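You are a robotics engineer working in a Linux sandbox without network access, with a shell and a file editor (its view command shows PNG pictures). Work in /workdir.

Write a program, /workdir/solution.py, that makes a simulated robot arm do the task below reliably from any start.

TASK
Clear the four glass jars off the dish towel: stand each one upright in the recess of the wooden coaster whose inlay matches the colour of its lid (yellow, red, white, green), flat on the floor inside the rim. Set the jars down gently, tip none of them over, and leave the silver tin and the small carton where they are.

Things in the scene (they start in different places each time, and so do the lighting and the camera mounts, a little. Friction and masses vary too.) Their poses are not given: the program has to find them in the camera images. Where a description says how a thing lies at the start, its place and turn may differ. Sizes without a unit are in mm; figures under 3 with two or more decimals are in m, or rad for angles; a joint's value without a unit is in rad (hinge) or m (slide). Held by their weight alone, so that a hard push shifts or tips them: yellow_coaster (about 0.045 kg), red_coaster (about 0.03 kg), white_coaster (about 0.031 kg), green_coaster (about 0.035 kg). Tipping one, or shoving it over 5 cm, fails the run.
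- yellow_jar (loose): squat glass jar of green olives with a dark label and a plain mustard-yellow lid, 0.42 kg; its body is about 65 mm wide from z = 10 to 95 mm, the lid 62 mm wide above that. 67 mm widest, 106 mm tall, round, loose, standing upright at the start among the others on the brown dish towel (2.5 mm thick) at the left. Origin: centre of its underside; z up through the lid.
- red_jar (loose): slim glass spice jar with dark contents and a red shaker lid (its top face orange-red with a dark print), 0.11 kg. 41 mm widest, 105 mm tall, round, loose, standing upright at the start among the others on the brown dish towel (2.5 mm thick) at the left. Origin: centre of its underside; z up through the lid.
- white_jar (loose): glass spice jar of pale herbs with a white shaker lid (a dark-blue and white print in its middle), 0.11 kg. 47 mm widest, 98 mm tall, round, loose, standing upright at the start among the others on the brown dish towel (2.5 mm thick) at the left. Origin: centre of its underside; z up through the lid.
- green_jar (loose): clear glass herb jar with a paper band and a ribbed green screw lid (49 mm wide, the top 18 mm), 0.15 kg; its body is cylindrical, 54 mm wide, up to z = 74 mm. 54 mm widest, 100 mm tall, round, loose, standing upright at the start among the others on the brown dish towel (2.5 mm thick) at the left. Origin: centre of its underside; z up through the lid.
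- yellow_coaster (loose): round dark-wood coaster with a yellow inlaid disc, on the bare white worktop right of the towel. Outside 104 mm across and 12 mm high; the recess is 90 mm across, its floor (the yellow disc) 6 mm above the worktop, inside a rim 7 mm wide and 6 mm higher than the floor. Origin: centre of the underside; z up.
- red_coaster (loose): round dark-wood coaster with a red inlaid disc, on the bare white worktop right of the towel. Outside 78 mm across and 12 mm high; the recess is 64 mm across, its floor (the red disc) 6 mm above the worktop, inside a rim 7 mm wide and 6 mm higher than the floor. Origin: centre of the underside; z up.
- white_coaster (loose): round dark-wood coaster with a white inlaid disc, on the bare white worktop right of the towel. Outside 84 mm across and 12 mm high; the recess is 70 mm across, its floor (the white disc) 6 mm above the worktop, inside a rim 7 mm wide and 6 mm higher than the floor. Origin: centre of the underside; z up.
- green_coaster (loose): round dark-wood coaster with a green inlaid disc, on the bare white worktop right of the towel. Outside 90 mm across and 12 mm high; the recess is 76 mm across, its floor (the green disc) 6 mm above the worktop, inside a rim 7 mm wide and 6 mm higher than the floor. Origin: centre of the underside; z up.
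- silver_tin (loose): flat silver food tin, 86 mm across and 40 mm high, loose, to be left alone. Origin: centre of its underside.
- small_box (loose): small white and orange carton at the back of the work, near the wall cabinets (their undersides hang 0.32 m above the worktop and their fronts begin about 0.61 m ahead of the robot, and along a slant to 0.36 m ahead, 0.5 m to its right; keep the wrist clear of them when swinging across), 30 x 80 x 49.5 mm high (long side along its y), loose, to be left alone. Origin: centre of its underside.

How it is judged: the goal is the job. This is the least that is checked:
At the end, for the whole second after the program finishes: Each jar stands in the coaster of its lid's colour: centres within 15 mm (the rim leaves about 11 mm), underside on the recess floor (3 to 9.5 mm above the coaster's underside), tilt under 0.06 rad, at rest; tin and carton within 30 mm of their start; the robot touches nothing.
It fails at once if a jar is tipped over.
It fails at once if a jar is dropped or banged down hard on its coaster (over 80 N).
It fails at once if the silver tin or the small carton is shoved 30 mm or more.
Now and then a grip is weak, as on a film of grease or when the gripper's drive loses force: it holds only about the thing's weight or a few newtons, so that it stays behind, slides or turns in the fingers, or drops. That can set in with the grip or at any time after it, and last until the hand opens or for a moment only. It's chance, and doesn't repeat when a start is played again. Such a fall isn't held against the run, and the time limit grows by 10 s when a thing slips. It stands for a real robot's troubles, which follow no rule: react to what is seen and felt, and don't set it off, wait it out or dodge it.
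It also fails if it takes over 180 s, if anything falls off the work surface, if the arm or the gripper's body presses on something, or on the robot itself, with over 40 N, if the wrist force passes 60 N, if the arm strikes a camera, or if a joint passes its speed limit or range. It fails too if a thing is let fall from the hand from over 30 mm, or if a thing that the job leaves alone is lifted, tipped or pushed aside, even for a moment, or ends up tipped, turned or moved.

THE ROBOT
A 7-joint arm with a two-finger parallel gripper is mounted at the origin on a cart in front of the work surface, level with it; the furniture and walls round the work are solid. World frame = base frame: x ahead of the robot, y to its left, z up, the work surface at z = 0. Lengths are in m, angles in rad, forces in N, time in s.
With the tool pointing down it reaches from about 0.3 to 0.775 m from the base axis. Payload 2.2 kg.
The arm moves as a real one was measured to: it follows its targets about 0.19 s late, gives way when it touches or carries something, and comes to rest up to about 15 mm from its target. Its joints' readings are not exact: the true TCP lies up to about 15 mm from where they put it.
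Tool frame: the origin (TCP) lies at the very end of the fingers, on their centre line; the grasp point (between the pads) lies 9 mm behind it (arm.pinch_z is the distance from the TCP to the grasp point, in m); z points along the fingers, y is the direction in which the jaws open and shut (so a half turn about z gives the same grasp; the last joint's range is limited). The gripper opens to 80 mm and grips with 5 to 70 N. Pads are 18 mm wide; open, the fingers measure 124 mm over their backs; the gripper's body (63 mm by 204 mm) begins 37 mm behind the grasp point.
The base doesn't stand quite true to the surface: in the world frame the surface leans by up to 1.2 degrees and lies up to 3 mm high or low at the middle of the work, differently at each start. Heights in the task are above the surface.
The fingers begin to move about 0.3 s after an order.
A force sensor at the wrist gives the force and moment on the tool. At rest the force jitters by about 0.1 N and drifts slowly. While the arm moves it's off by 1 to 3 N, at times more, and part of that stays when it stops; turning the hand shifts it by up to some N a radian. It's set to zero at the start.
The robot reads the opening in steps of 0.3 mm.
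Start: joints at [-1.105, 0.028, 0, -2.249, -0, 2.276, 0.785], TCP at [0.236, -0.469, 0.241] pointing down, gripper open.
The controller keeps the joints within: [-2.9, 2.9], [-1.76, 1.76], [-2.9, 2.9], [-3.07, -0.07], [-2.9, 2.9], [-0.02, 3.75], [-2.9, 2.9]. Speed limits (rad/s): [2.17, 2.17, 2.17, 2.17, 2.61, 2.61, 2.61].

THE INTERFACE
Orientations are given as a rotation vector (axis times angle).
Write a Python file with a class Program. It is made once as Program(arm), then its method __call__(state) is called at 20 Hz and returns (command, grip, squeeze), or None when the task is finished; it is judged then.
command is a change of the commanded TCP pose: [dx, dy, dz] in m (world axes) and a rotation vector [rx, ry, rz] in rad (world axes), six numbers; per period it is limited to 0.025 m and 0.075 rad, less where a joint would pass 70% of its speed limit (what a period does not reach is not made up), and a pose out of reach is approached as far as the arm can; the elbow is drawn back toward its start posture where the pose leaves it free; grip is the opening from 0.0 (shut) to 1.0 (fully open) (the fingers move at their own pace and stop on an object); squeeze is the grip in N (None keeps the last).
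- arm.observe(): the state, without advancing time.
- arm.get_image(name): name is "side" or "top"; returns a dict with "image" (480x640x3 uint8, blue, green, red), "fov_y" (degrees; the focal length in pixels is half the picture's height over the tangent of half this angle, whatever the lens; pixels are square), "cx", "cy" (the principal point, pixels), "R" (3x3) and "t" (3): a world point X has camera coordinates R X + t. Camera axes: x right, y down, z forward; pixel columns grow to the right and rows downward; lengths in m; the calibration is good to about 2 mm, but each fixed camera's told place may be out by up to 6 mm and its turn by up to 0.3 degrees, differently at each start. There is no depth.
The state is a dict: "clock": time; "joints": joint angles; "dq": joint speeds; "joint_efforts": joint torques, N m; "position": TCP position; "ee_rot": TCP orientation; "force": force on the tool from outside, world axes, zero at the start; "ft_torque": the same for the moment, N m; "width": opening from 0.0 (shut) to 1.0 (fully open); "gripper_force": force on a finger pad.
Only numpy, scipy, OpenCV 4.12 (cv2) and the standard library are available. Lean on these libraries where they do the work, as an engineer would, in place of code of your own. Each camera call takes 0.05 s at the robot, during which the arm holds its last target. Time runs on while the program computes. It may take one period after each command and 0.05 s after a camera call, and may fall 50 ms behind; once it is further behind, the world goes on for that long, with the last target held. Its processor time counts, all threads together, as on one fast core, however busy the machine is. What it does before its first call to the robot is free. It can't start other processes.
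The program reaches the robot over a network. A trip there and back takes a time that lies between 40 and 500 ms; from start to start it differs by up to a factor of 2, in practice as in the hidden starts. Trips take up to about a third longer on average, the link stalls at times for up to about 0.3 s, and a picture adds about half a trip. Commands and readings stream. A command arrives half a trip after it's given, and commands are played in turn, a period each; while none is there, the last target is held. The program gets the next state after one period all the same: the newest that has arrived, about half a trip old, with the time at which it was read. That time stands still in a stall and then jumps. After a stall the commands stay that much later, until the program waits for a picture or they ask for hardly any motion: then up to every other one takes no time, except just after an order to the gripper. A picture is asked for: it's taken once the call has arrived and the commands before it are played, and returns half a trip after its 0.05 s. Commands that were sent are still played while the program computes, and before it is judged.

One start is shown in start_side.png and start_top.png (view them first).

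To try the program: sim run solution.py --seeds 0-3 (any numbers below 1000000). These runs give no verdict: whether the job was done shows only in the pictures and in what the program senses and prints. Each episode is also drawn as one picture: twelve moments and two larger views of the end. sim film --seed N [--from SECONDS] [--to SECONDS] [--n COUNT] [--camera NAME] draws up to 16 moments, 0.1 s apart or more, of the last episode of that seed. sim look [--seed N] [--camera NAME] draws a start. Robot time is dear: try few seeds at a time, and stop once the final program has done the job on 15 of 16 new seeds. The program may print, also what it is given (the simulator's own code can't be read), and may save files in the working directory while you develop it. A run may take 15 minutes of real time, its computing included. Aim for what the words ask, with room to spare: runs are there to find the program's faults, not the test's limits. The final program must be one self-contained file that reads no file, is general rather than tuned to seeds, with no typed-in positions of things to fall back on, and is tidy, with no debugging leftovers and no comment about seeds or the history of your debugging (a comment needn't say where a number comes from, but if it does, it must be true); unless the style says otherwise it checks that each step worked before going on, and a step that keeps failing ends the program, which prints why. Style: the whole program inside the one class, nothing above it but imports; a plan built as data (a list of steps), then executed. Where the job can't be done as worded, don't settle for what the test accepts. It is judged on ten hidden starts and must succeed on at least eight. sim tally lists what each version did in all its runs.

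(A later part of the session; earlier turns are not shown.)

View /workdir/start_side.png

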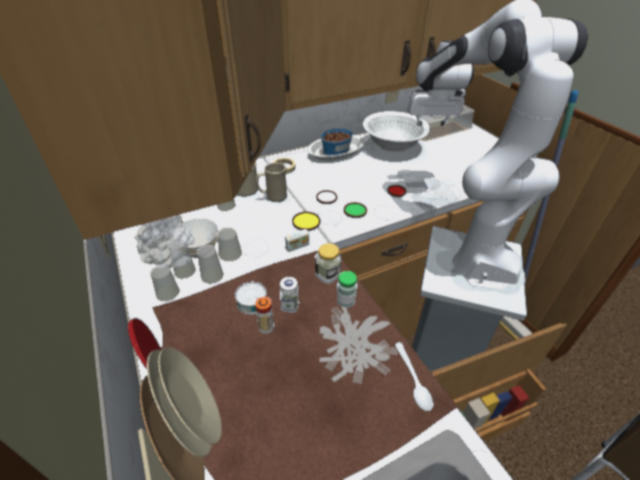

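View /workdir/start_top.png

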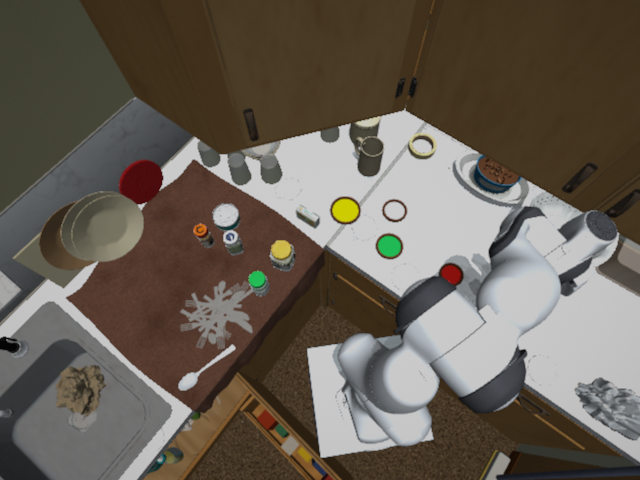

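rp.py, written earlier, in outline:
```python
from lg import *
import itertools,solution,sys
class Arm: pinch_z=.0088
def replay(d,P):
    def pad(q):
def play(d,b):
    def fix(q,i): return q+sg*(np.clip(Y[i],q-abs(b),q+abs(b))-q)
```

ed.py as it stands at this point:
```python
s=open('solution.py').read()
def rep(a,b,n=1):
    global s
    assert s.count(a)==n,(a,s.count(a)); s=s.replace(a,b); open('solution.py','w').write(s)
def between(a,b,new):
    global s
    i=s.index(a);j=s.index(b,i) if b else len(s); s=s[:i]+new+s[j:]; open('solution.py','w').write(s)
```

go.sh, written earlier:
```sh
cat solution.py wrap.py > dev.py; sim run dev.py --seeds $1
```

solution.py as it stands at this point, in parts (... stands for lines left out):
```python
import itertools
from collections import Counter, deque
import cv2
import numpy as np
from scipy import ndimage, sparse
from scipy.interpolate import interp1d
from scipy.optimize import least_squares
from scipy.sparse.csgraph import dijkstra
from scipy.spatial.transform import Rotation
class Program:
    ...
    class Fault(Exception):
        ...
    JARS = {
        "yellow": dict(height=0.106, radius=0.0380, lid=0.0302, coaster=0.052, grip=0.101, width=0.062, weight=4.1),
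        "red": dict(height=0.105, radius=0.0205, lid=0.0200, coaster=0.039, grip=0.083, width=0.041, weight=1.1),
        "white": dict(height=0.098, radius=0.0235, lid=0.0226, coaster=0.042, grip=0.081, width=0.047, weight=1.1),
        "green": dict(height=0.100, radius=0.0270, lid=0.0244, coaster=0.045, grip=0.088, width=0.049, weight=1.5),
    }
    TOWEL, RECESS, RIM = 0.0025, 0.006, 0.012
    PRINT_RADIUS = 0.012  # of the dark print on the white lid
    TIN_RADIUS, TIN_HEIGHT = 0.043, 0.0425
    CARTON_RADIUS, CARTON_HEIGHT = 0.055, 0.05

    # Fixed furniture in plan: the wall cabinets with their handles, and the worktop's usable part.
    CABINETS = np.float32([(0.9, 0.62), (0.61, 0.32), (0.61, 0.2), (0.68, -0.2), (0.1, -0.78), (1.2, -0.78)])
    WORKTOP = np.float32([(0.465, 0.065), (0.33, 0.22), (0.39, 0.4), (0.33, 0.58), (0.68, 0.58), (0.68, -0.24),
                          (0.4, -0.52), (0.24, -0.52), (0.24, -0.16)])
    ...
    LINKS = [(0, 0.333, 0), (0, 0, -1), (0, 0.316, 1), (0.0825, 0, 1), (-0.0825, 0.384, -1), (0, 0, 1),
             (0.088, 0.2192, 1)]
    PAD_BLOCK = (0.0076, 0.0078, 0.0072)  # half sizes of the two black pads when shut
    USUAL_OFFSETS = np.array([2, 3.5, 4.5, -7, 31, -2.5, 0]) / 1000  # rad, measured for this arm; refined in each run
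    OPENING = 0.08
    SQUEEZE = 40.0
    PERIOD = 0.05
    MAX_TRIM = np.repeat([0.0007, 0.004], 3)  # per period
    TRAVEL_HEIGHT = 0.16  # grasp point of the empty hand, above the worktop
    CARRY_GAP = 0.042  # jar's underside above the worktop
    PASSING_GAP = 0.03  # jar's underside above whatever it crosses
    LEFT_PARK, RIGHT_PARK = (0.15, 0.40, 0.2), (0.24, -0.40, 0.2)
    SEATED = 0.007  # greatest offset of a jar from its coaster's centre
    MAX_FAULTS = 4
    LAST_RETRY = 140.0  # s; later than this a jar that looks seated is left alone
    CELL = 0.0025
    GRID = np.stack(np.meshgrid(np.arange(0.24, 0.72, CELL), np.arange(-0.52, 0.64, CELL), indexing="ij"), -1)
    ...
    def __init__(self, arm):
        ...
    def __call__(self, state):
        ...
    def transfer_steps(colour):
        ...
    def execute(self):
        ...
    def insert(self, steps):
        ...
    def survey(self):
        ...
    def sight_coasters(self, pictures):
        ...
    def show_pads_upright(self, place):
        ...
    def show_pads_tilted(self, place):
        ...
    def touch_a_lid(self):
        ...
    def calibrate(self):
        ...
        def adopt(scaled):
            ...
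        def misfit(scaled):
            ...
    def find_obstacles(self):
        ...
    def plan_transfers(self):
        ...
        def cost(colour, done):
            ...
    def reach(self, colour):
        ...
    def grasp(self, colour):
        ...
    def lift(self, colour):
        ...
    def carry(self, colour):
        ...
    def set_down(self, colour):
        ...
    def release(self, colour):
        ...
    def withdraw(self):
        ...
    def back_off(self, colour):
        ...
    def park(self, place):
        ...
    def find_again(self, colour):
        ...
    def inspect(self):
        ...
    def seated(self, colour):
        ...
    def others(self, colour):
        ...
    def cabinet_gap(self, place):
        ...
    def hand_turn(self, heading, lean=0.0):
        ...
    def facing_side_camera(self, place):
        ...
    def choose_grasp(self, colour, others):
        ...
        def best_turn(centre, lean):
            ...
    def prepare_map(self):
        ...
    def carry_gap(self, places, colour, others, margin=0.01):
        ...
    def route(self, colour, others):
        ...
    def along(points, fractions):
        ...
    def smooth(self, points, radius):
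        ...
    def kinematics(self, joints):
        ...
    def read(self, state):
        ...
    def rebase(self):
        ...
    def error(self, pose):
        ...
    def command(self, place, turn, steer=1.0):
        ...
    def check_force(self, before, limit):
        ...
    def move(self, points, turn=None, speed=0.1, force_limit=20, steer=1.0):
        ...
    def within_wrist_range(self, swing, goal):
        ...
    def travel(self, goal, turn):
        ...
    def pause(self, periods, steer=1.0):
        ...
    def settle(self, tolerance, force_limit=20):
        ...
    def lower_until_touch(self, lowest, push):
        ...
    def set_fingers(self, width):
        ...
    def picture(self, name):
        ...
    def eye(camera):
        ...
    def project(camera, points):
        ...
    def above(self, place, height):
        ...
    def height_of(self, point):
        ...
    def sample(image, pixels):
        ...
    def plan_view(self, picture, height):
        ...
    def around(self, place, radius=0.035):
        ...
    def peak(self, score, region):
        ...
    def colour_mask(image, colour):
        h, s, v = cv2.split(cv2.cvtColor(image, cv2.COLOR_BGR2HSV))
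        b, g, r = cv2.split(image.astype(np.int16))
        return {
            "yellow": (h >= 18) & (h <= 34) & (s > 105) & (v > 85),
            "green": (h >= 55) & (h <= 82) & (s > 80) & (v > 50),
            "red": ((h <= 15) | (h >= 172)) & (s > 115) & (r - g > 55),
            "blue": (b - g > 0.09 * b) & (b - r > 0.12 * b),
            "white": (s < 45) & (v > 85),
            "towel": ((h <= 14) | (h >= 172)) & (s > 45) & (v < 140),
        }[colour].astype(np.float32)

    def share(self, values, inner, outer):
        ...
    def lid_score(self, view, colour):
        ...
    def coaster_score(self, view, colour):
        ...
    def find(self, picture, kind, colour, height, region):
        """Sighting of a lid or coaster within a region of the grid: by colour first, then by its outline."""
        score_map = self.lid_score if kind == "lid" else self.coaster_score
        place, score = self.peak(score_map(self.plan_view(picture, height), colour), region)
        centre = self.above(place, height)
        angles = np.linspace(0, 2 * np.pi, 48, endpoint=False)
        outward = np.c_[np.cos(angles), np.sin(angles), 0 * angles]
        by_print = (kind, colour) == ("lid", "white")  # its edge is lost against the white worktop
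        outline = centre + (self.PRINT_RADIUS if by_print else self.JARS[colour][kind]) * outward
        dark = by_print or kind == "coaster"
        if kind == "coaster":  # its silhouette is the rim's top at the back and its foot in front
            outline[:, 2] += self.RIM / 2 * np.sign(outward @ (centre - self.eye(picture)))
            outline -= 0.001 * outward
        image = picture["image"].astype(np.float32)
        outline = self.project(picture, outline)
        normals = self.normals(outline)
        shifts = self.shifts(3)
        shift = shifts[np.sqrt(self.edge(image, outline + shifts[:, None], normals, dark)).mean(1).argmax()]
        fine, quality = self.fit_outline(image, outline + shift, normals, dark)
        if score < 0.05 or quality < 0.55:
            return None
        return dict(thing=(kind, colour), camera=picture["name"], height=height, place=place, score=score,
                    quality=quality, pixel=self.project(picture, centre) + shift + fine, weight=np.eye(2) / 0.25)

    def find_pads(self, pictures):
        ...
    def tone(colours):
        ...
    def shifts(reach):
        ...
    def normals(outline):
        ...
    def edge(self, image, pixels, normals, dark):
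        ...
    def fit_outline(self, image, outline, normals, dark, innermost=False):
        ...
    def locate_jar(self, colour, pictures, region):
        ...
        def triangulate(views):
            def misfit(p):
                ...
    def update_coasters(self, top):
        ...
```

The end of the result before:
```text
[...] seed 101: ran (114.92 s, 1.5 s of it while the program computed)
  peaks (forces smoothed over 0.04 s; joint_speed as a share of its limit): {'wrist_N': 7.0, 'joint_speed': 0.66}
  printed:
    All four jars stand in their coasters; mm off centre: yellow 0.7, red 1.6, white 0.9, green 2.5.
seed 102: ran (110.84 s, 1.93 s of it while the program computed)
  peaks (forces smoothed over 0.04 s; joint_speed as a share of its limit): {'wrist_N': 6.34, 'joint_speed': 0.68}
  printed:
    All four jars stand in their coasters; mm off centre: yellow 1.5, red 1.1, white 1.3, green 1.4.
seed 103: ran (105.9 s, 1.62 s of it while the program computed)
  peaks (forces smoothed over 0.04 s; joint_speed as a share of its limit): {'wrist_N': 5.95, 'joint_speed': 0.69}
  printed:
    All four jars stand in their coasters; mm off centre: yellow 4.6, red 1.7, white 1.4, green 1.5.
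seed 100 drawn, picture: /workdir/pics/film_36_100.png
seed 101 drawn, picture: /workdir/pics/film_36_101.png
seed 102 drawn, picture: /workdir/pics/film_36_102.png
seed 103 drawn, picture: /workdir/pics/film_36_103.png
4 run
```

```bash
cd /workdir; sed -i '/self.map_shape = /d' solution.py; sim run solution.py --seeds 200-207 | grep -v printed:
```

```text
seed 200: ran (143.12 s, 2.15 s of it while the program computed)
  peaks (forces smoothed over 0.04 s; joint_speed as a share of its limit): {'wrist_N': 6.17, 'joint_speed': 0.69}
    111 s: the green jar is not seen seated, putting it right
    All four jars stand in their coasters; mm off centre: yellow 1.8, red 1.9, white 1.6, green 5.5.
seed 201: ran (115.79 s, 1.75 s of it while the program computed)
  peaks (forces smoothed over 0.04 s; joint_speed as a share of its limit): {'wrist_N': 5.94, 'joint_speed': 0.69}
    All four jars stand in their coasters; mm off centre: yellow 1.5, red 1.2, white 1.0, green 2.4.
seed 202: ran (106.42 s, 2.26 s of it while the program computed)
  peaks (forces smoothed over 0.04 s; joint_speed as a share of its limit): {'wrist_N': 5.73, 'joint_speed': 0.69}
    47 s: the grip on the green jar is weak, gripping again
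    All four jars stand in their coasters; mm off centre: yellow 3.0, red 0.9, white 1.8, green 2.9.
seed 203: ran (113.42 s, 1.77 s of it while the program computed)
  peaks (forces smoothed over 0.04 s; joint_speed as a share of its limit): {'wrist_N': 8.18, 'joint_speed': 0.65}
    All four jars stand in their coasters; mm off centre: yellow 4.5, red 3.1, white 1.1, green 2.6.
seed 204: ran (110.1 s, 1.67 s of it while the program computed)
  peaks (forces smoothed over 0.04 s; joint_speed as a share of its limit): {'wrist_N': 5.56, 'joint_speed': 0.62}
    All four jars stand in their coasters; mm off centre: yellow 2.2, red 3.3, white 3.4, green 1.8.
seed 205: ran (159.02 s, 2.0 s of it while the program computed)
  peaks (forces smoothed over 0.04 s; joint_speed as a share of its limit): {'wrist_N': 6.58, 'joint_speed': 0.69}
    108 s: the red jar is not seen seated, putting it right
    120 s: the grip on the red jar is weak, gripping again
    134 s: the red jar is not seen seated, putting it right
    158 s, inspect: the red jar is not seen seated in its coaster
    Stopping: the job is not done.
seed 206: ran (105.77 s, 1.77 s of it while the program computed)
  peaks (forces smoothed over 0.04 s; joint_speed as a share of its limit): {'wrist_N': 6.16, 'joint_speed': 0.69}
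    All four jars stand in their coasters; mm off centre: yellow 2.0, red 2.0, white 1.9, green 2.5.
seed 207: ran (115.61 s, 1.63 s of it while the program computed)
  peaks (forces smoothed over 0.04 s; joint_speed as a share of its limit): {'wrist_N': 6.66, 'joint_speed': 0.57}
    All four jars stand in their coasters; mm off centre: yellow 4.0, red 3.4, white 2.8, green 2.6.
seed 200 drawn, picture: /workdir/pics/film_44_200.png
seed 201 drawn, picture: /workdir/pics/film_44_201.png
seed 202 drawn, picture: /workdir/pics/film_44_202.png
seed 203 drawn, picture: /workdir/pics/film_44_203.png
seed 204 drawn, picture: /workdir/pics/film_44_204.png
seed 205 drawn, picture: /workdir/pics/film_44_205.png
seed 206 drawn, picture: /workdir/pics/film_44_206.png
seed 207 drawn, picture: /workdir/pics/film_44_207.png
8 run
```

View /workdir/pics/film_44_205.png

View /workdir/pics/film_44_200.png

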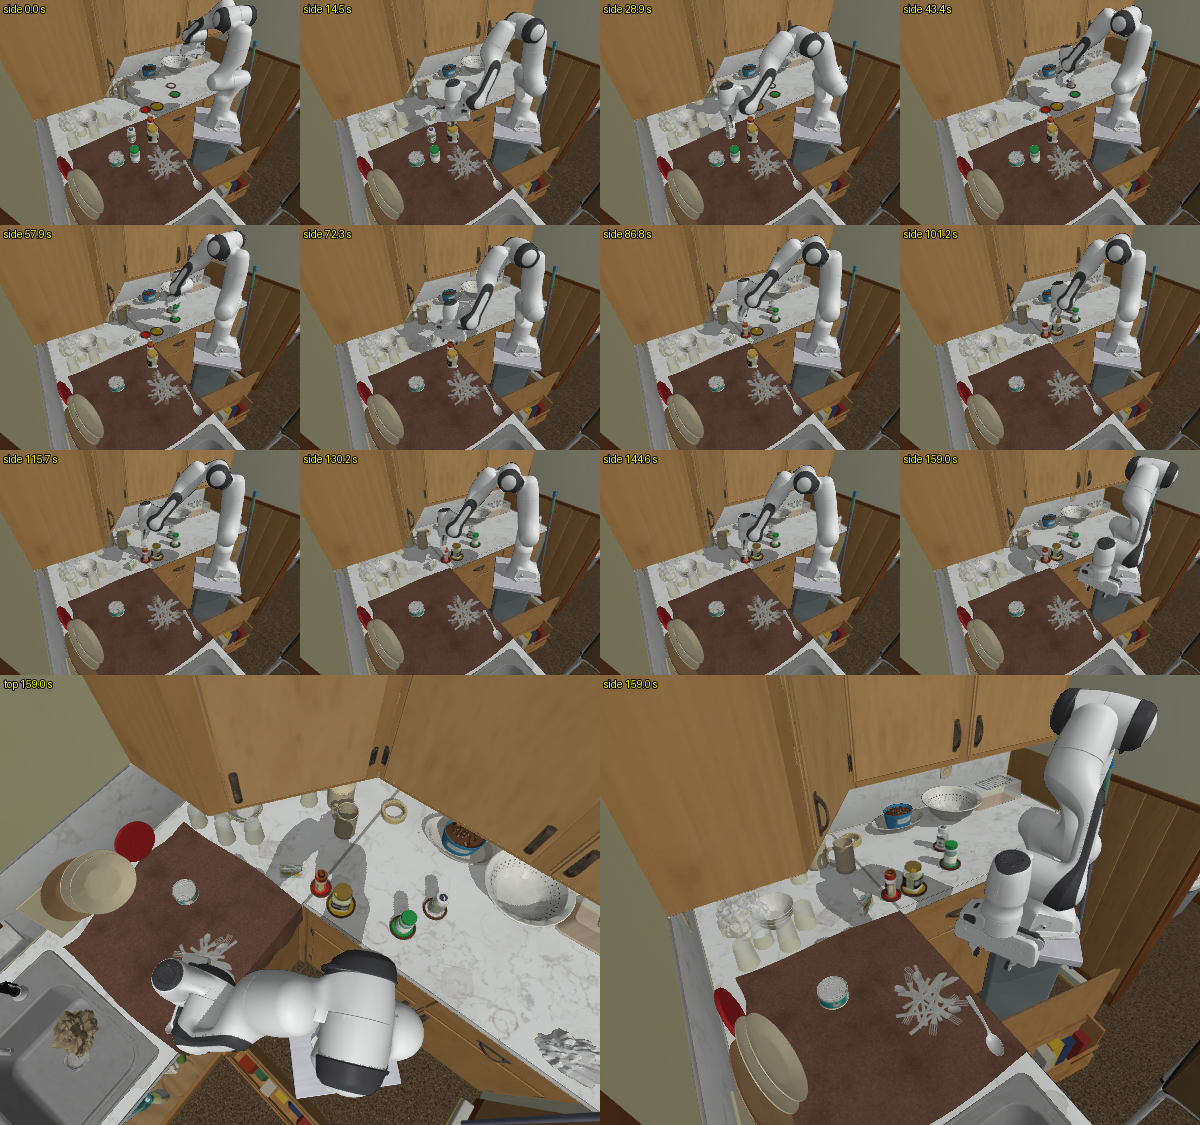

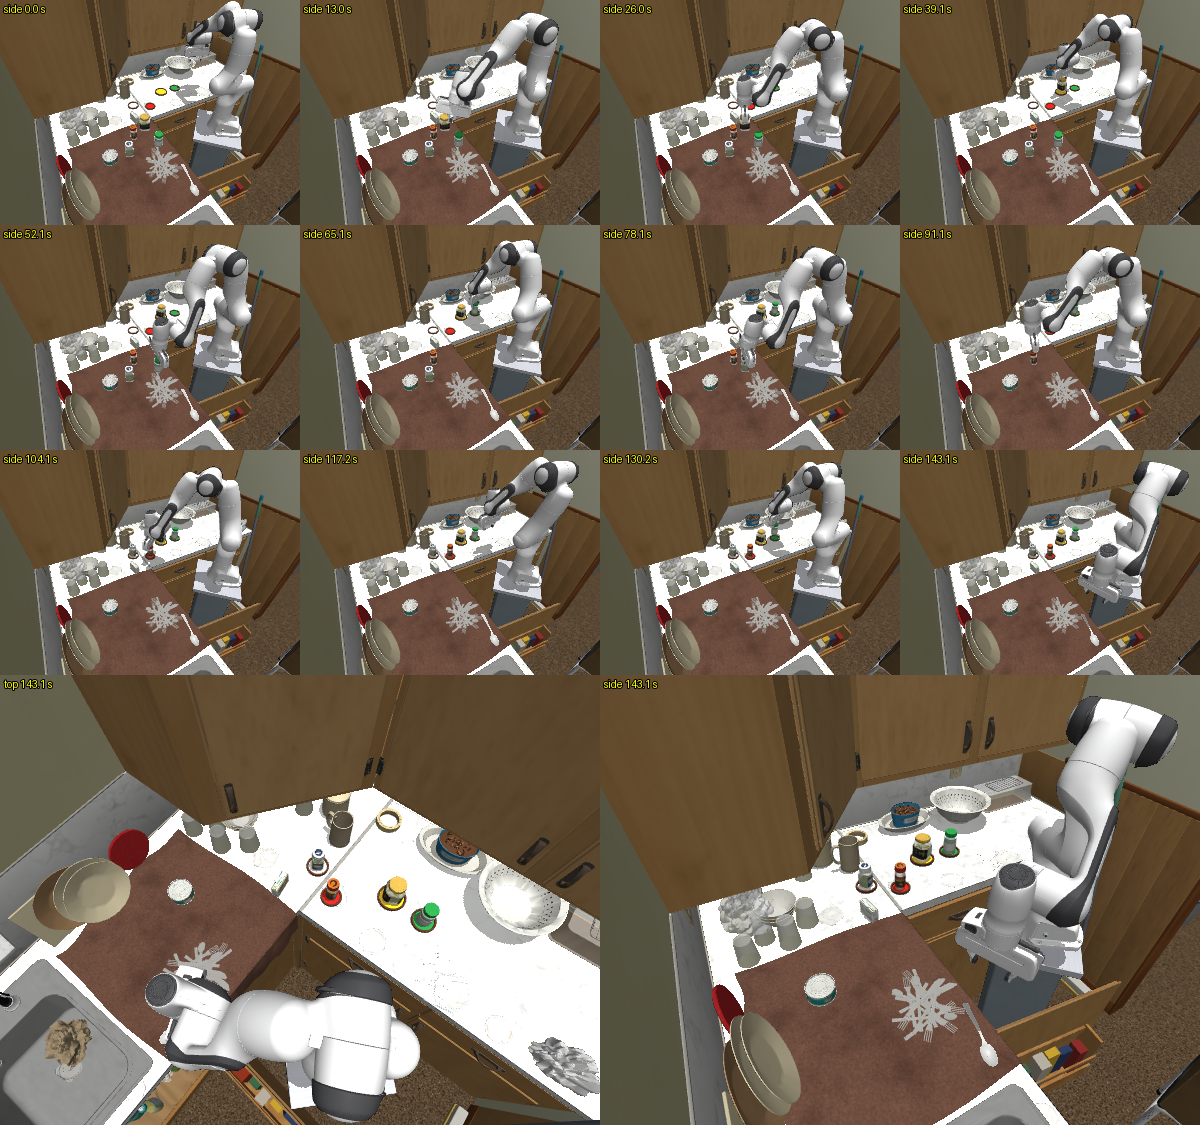

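```bash
cd /workdir; sh go.sh 200 | grep -e locate -e green -e pkl -e calib; sh go.sh 205 | grep -e locate -e red -e pkl -e calib
cat > t10.py <<'E'
from rp import *
import glob
N=len(glob.glob('data/r_*'))
def run(P,ks,draw=True):
  rows=[]
  for k in ks:
    d=load(k);p=P(Arm());p.plane=d['plane'];I=[q for q in d['pics'] if q['step'][0]=='inspect'][:2]
    if not I: continue
    I=[dict(q,**d['cameras'][q['name']]) for q in I];T=[];o=''
    for c,j in p.JARS.items():
        for q in I:
            h=j['height']+.006;s=p.find(q,'lid',c,h,p.around(d['coasters'][c]));e=p.project(q,p.above(d['coasters'][c],h))
            im=cv2.resize(cv2.getRectSubPix(q['image'],(37,37),tuple(e)),None,fx=6,fy=6,interpolation=cv2.INTER_CUBIC)
            if s:
                a=np.linspace(0,6.28,24);ol=p.project(q,p.above(d['coasters'][c]+j['lid']*np.c_[np.cos(a),np.sin(a)],h))-e+s['pixel']-e
                for u in ol*6+110.5: cv2.circle(im,tuple(np.round(u).astype(int)),1,(255,0,255),-1)
            o+=' %.2f/%.2f'%(s['score'],s['quality']) if s else '    --    '
            T.append(im)
        o+='|'
    print(k,o);rows.append(np.hstack(T))
  cv2.imwrite('o1.png',np.vstack(rows[-7:]))
if __name__=='__main__': run(solution.Program,range(8,N))
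E
python3 t10.py
```

View /workdir/o1.png

```text
    11.3-11.3 calibrate delay 9 pads 7 things 16 [ 2.   4.3  4.5 -7.3 31.8 -4.1 -0.   0.5 19.1 -4.9] 
    19.7-19.7 calibrate delay 10 pads 9 things 20 [ 2.3  4.5  4.8 -6.8 32.6 -4.2  0.   1.  18.8 -4. ] 
    44.8-49.7 reach green err [ 0.3  1.7 -0.5] w 80.0 gf 0 gcost 0.01 h 0.088 
    49.7-52.8 grasp green err [-0. -0.  0.] w 47.8 gf 40 
    54.4-61.1 carry green err [-1.  -2.4  0.4] w 47.8 gf 40 
    61.1-64.9 set_down green F [-0.7  0.4  3.1] d [ 1.8 -2.2 -0.7] 
       locate yellow True [0.4 1.5] None
       locate red True [ 1.8 -0.1] None
       locate white True [1.7 1.3] None
       locate green True [ 2.2 -0.6] None
    All four jars stand in their coasters; mm off centre: yellow 1.5, red 1.8, white 2.1, green 2.2.
    /workdir/data/r_1799226542471.pkl
    10.7-10.7 calibrate delay 8 pads 7 things 15 [ 3.3  3.8  5.7 -6.1 31.5 -4.3  0.   0.5 16.6 -2.1] 
    18.2-18.2 calibrate delay 8 pads 9 things 18 [ 3.   4.   5.2 -7.3 29.  -6.1  0.   0.4 13.5 -0.1] 
    68.0-73.6 reach red err [ 0.8  0.7 -1.3] w 80.0 gf 0 gcost 0.06 h 0.083 
    73.6-76.8 grasp red err [ 0. -0.  0.] w 40.0 gf 40 
    78.4-82.4 carry red err [ 1.5 -1.6 -0.4] w 40.0 gf 40 
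    82.4-86.0 set_down red F [-0.8  0.4  4. ] d [ 1.1 -0.6 -1.4] 
       locate yellow True [4.6 2. ] None
       locate red False [0. 0.] None
    111 s: the red jar is not seen seated, putting it right
       locate red True [-6.3  3.9] None
    111.0-115.7 find_again red  
    115.7-119.9 reach red err [ 1.2  0.5 -2.7] w 80.0 gf 0 gcost 0.01 h 0.083 
    119.9-123.0 grasp red err [0. 0. 0.] w 40.0 gf 40 
    124.5-125.5 carry red err [1.5 1.3 0.3] w 40.0 gf 40 
    125.5-128.8 set_down red F [-0.7  0.7  3.8] d [ 1.1 -0.1 -2.2] 
       locate yellow True [4.6 2.1] None
       locate red False [0. 0.] None
    135 s: the red jar is not seen seated, putting it right
       locate red True [7.7 3.3] None
    134.7-139.3 find_again red  
    139.3-143.2 reach red err [ 1.  -0.1 -1.8] w 80.0 gf 0 gcost 0.00 h 0.083 
    143.2-146.8 grasp red err [0. 0. 0.] w 40.0 gf 40 
    148.3-149.5 carry red err [-1.5 -0.5  3.5] w 40.0 gf 40 
    149.5-152.9 set_down red F [-0.8  0.3  4.3] d [-1.3 -0.6 -2.9] 
       locate yellow True [4.6 2.1] None
       locate red False [0. 0.] None
    159 s, inspect: the red jar is not seen seated in its coaster
    /workdir/data/r_1799226823962.pkl
8  0.98/0.85 0.85/0.73| 0.80/0.90 0.70/0.81| 1.00/1.00 0.22/1.00| 1.00/0.83 0.95/0.77|
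9  0.98/0.94 0.81/0.83| 0.87/0.83 0.81/0.81| 1.00/1.00 0.15/0.92| 0.99/0.79 0.94/0.79|
10  0.99/0.94 0.94/1.00| 0.88/0.85 0.94/0.81| 1.00/1.00    --    | 1.00/0.73 0.95/0.73|
11  0.98/0.75 0.78/0.75| 0.74/0.85    --    | 1.00/1.00    --    | 1.00/0.75 0.85/0.75|
12  0.98/0.71 0.86/0.71| 0.77/0.79 0.35/0.79| 1.00/1.00 0.07/1.00| 0.99/0.71 0.82/0.73|
13  0.95/0.98 0.91/0.85| 0.82/0.79 0.85/0.85| 1.00/1.00 0.24/0.98| 0.98/0.77 0.77/0.75|
14  0.98/0.92 0.83/0.77| 0.79/0.96 0.88/0.77| 1.00/1.00 0.46/1.00| 0.97/0.77 0.86/0.75|
15  0.97/0.94 0.91/0.81| 0.77/0.92 0.90/0.83| 1.00/1.00 0.39/0.90| 0.99/0.75 0.85/0.79|
16  0.96/0.85 0.91/0.77| 0.62/0.83 0.80/0.79| 1.00/1.00 0.39/1.00| 0.99/0.69 0.72/0.81|
17  0.99/0.77 0.93/0.81| 0.77/0.83 0.77/0.92| 1.00/1.00 0.17/1.00| 1.00/0.69 0.78/0.77|
18  0.99/0.85 0.92/0.77| 0.79/0.83 0.85/0.81| 1.00/1.00 0.74/0.94| 0.99/0.77 0.77/0.69|
19  0.90/0.98 0.89/0.83| 0.22/0.73 0.53/0.79| 1.00/1.00 0.17/0.96| 0.98/0.92 0.83/0.65|
```

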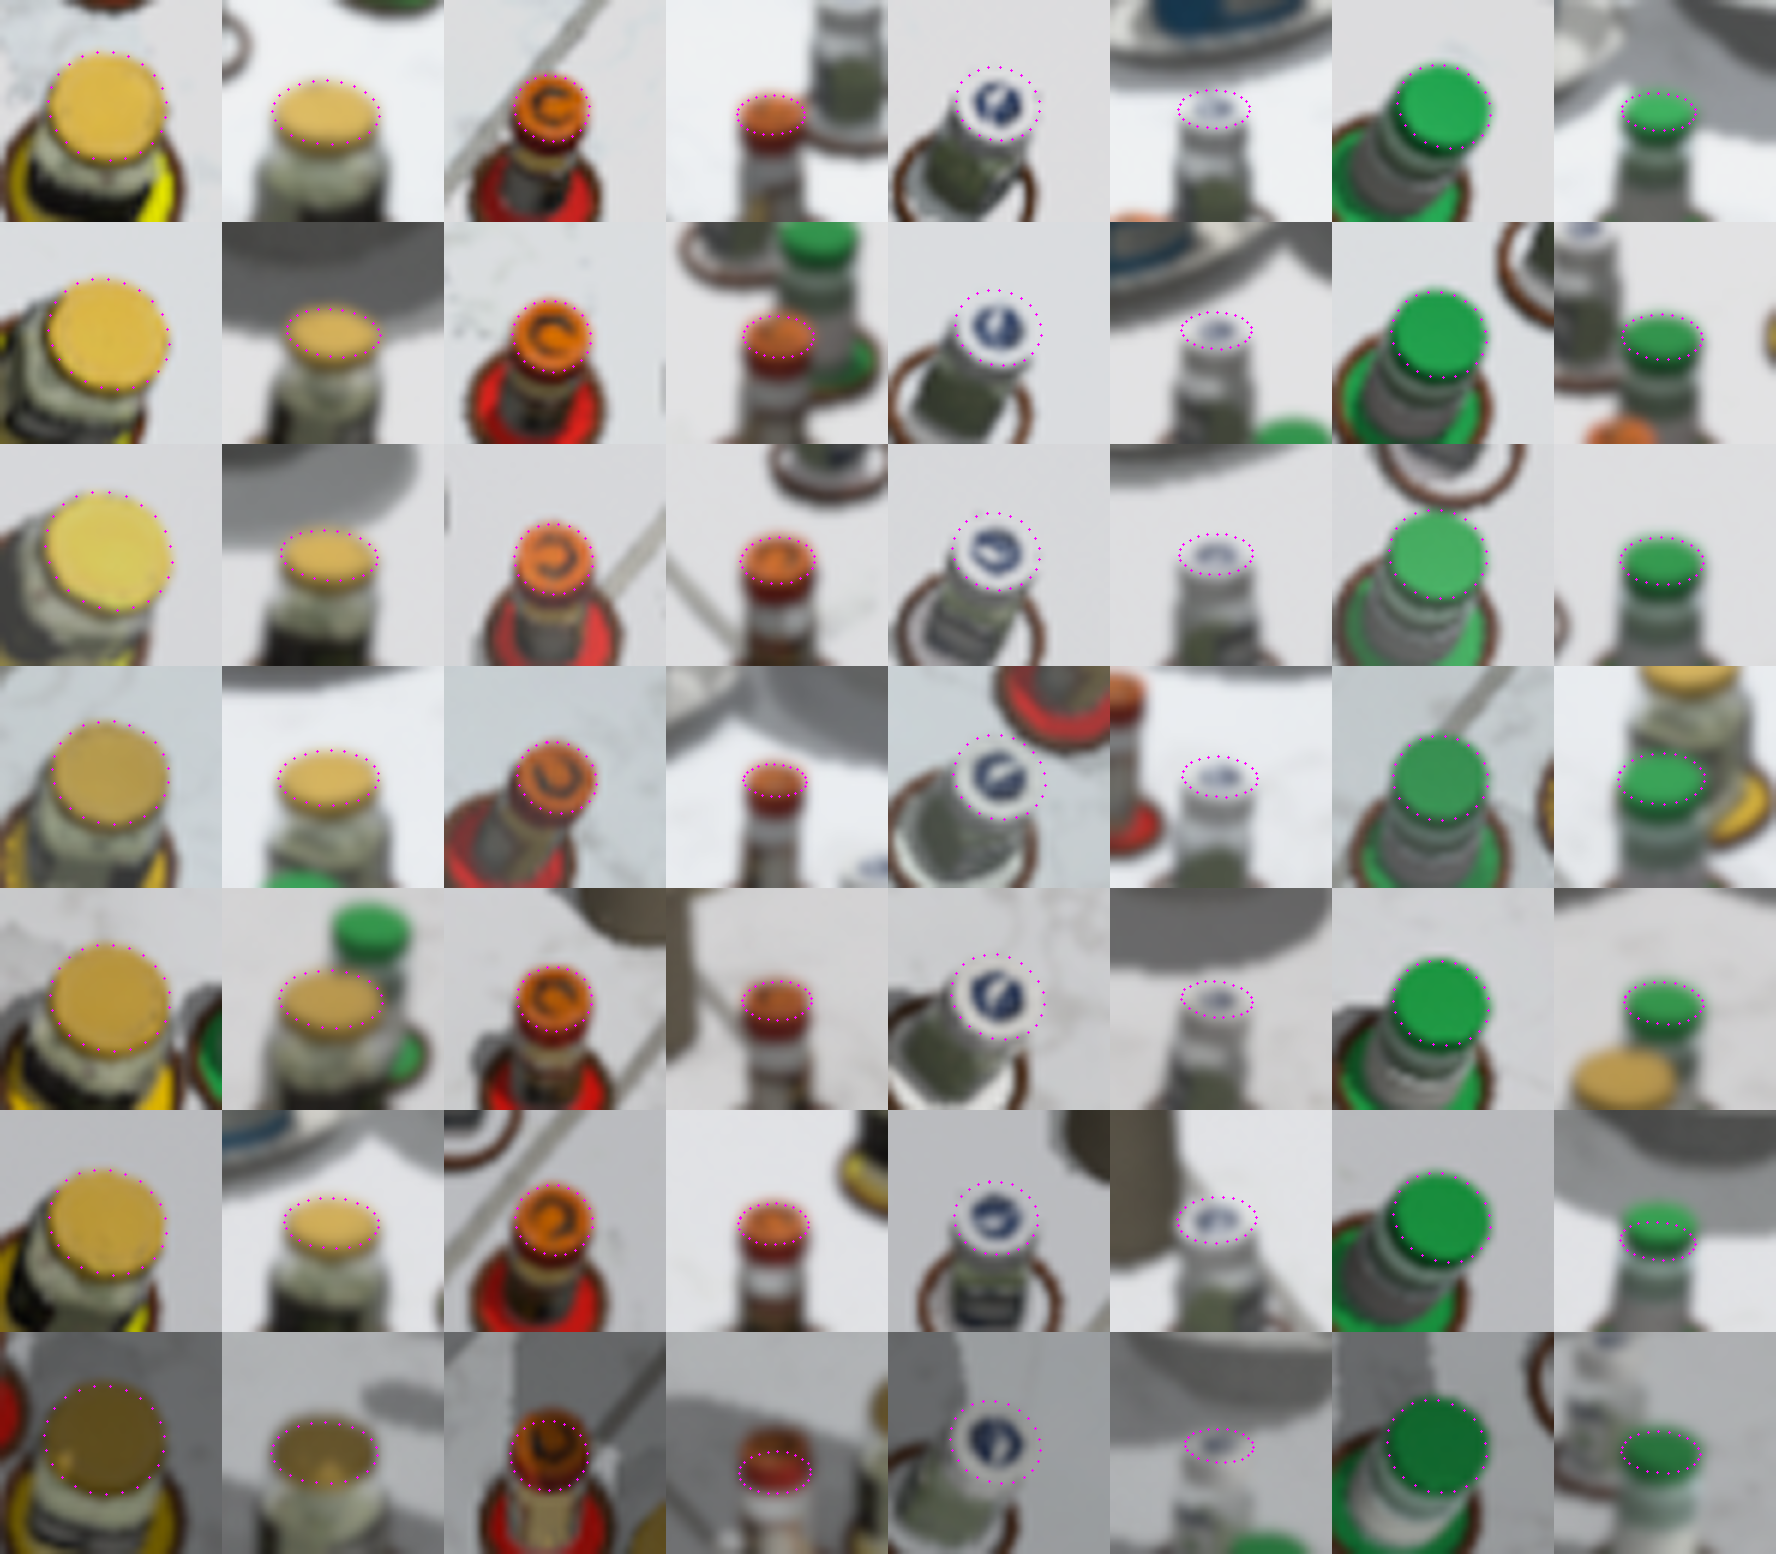

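```bash
cd /workdir; python3 - <<'E'
from ed import *
between('''        outline = centre + (self.PRINT_RADIUS''','''        shifts = self.shifts(3)''','''        dark = by_print or kind == "coaster"
        ring = centre + (self.PRINT_RADIUS if by_print else self.JARS[colour][kind]) * outward
        facing = outward @ (self.eye(picture) - centre) / np.linalg.norm((self.eye(picture) - centre)[:2])
        if kind == "coaster":  # its silhouette is the rim's top at the back and its foot in front
            ring[:, 2] -= self.RIM / 2 * np.sign(facing)
            ring -= 0.001 * outward
        outline = self.project(picture, ring)
        normals = self.normals(outline)
        if not dark:  # the lid's lower edge shows in front, and would otherwise be taken for the upper one
            front = facing > 0.4
            outline = np.vstack([outline, self.project(picture, ring[front] - (0, 0, self.LID_DEPTH[colour]))])
            normals = np.vstack([normals, normals[front]])
        image = picture["image"].astype(np.float32)
''')
rep("    PRINT_RADIUS =",'    LID_DEPTH = {"yellow": 0.011, "red": 0.018, "green": 0.018}\n    PRINT_RADIUS =')
rep("(s > 105) & (v > 85)","(s > 105) & (v > 60)")
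rep("(s > 80) & (v > 50)","(s > 80) & (v > 35)")
rep("& (s > 115) & (r - g > 55)","& ((s > 115) & (r - g > 55) | (s > 175) & (r > 30))")
rep("(s < 45) & (v > 85)","(s < 45) & (v > 60)")
E
cat > t11.py <<'E'
from rp import *
import glob
N=len(glob.glob('data/r_*'));D=[load(k) for k in range(8,N)]
p=solution.Program(Arm())
for c in('yellow','red','green'):
  for dep in(.008,.011,.014,.017,.02,.023):
    p.LID_DEPTH[c]=dep;Q={'top':[],'side':[]};C=[]
    for d in D:
        p.plane=d['plane']
        I=[dict(q,**d['cameras'][q['name']]) for q in d['pics'] if q['step'][0]=='inspect'][:2];I0=[dict(q,**d['cameras'][q['name']]) for q in d['pics'][:2]]
        for pics,pl,h in((I,d['coasters'][c],.006),(I0,[s['place'] for s in d['sightings'] if s['thing']==('lid',c)][0],.0025)):
            h+=p.JARS[c]['height'];S=[p.find(q,'lid',c,h,p.around(pl)) for q in pics]
            for s in S:
                if s:Q[s['camera']].append(s['quality'])
            if all(S):
                f=solution.least_squares(lambda x:np.ravel([p.project(q,p.above(x[:2],h+x[2]))-s['pixel'] for q,s in zip(pics,S)]),np.r_[pl,0]);C.append([f.x[2]*1e3,np.linalg.norm(f.fun)])
    C=np.array(C);print(c,dep,len(C),'q %.2f %.2f'%(np.mean(Q['top']),np.mean(Q['side'])),'z %.1f sd %.1f max %.1f miss %.2f'%(C[:,0].mean(),C[:,0].std(),abs(C[:,0]).max(),C[:,1].mean()))
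E
python3 t11.py
```

```text
yellow 0.008 22 q 0.68 0.69 z -0.7 sd 1.3 max 2.7 miss 0.19
yellow 0.011 24 q 0.71 0.83 z -0.2 sd 0.8 max 1.7 miss 0.12
yellow 0.014 23 q 0.74 0.87 z 0.7 sd 0.8 max 2.9 miss 0.09
yellow 0.017 23 q 0.81 0.74 z 0.9 sd 1.8 max 6.2 miss 0.13
yellow 0.02 18 q 0.78 0.66 z 0.5 sd 2.1 max 5.6 miss 0.18
yellow 0.023 18 q 0.73 0.67 z -0.2 sd 1.8 max 5.5 miss 0.26
red 0.008 17 q 0.73 0.64 z -1.2 sd 2.4 max 7.3 miss 0.18
red 0.011 19 q 0.70 0.70 z -1.7 sd 1.8 max 5.4 miss 0.20
red 0.014 23 q 0.76 0.81 z -1.7 sd 1.3 max 4.5 miss 0.13
red 0.017 23 q 0.83 0.92 z -1.3 sd 1.1 max 3.5 miss 0.11
red 0.02 23 q 0.86 0.88 z -0.4 sd 1.0 max 2.5 miss 0.11
red 0.023 23 q 0.88 0.70 z -0.9 sd 3.8 max 17.5 miss 0.19
green 0.008 21 q 0.73 0.69 z -3.7 sd 1.7 max 6.0 miss 0.15
green 0.011 24 q 0.76 0.81 z -2.5 sd 1.2 max 4.4 miss 0.12
green 0.014 24 q 0.78 0.83 z -1.5 sd 1.1 max 3.3 miss 0.10
green 0.017 24 q 0.81 0.79 z -0.4 sd 1.3 max 3.3 miss 0.11
green 0.02 19 q 0.81 0.63 z -0.7 sd 2.2 max 8.0 miss 0.20
green 0.023 13 q 0.70 0.64 z -2.4 sd 2.9 max 5.6 miss 0.27
```

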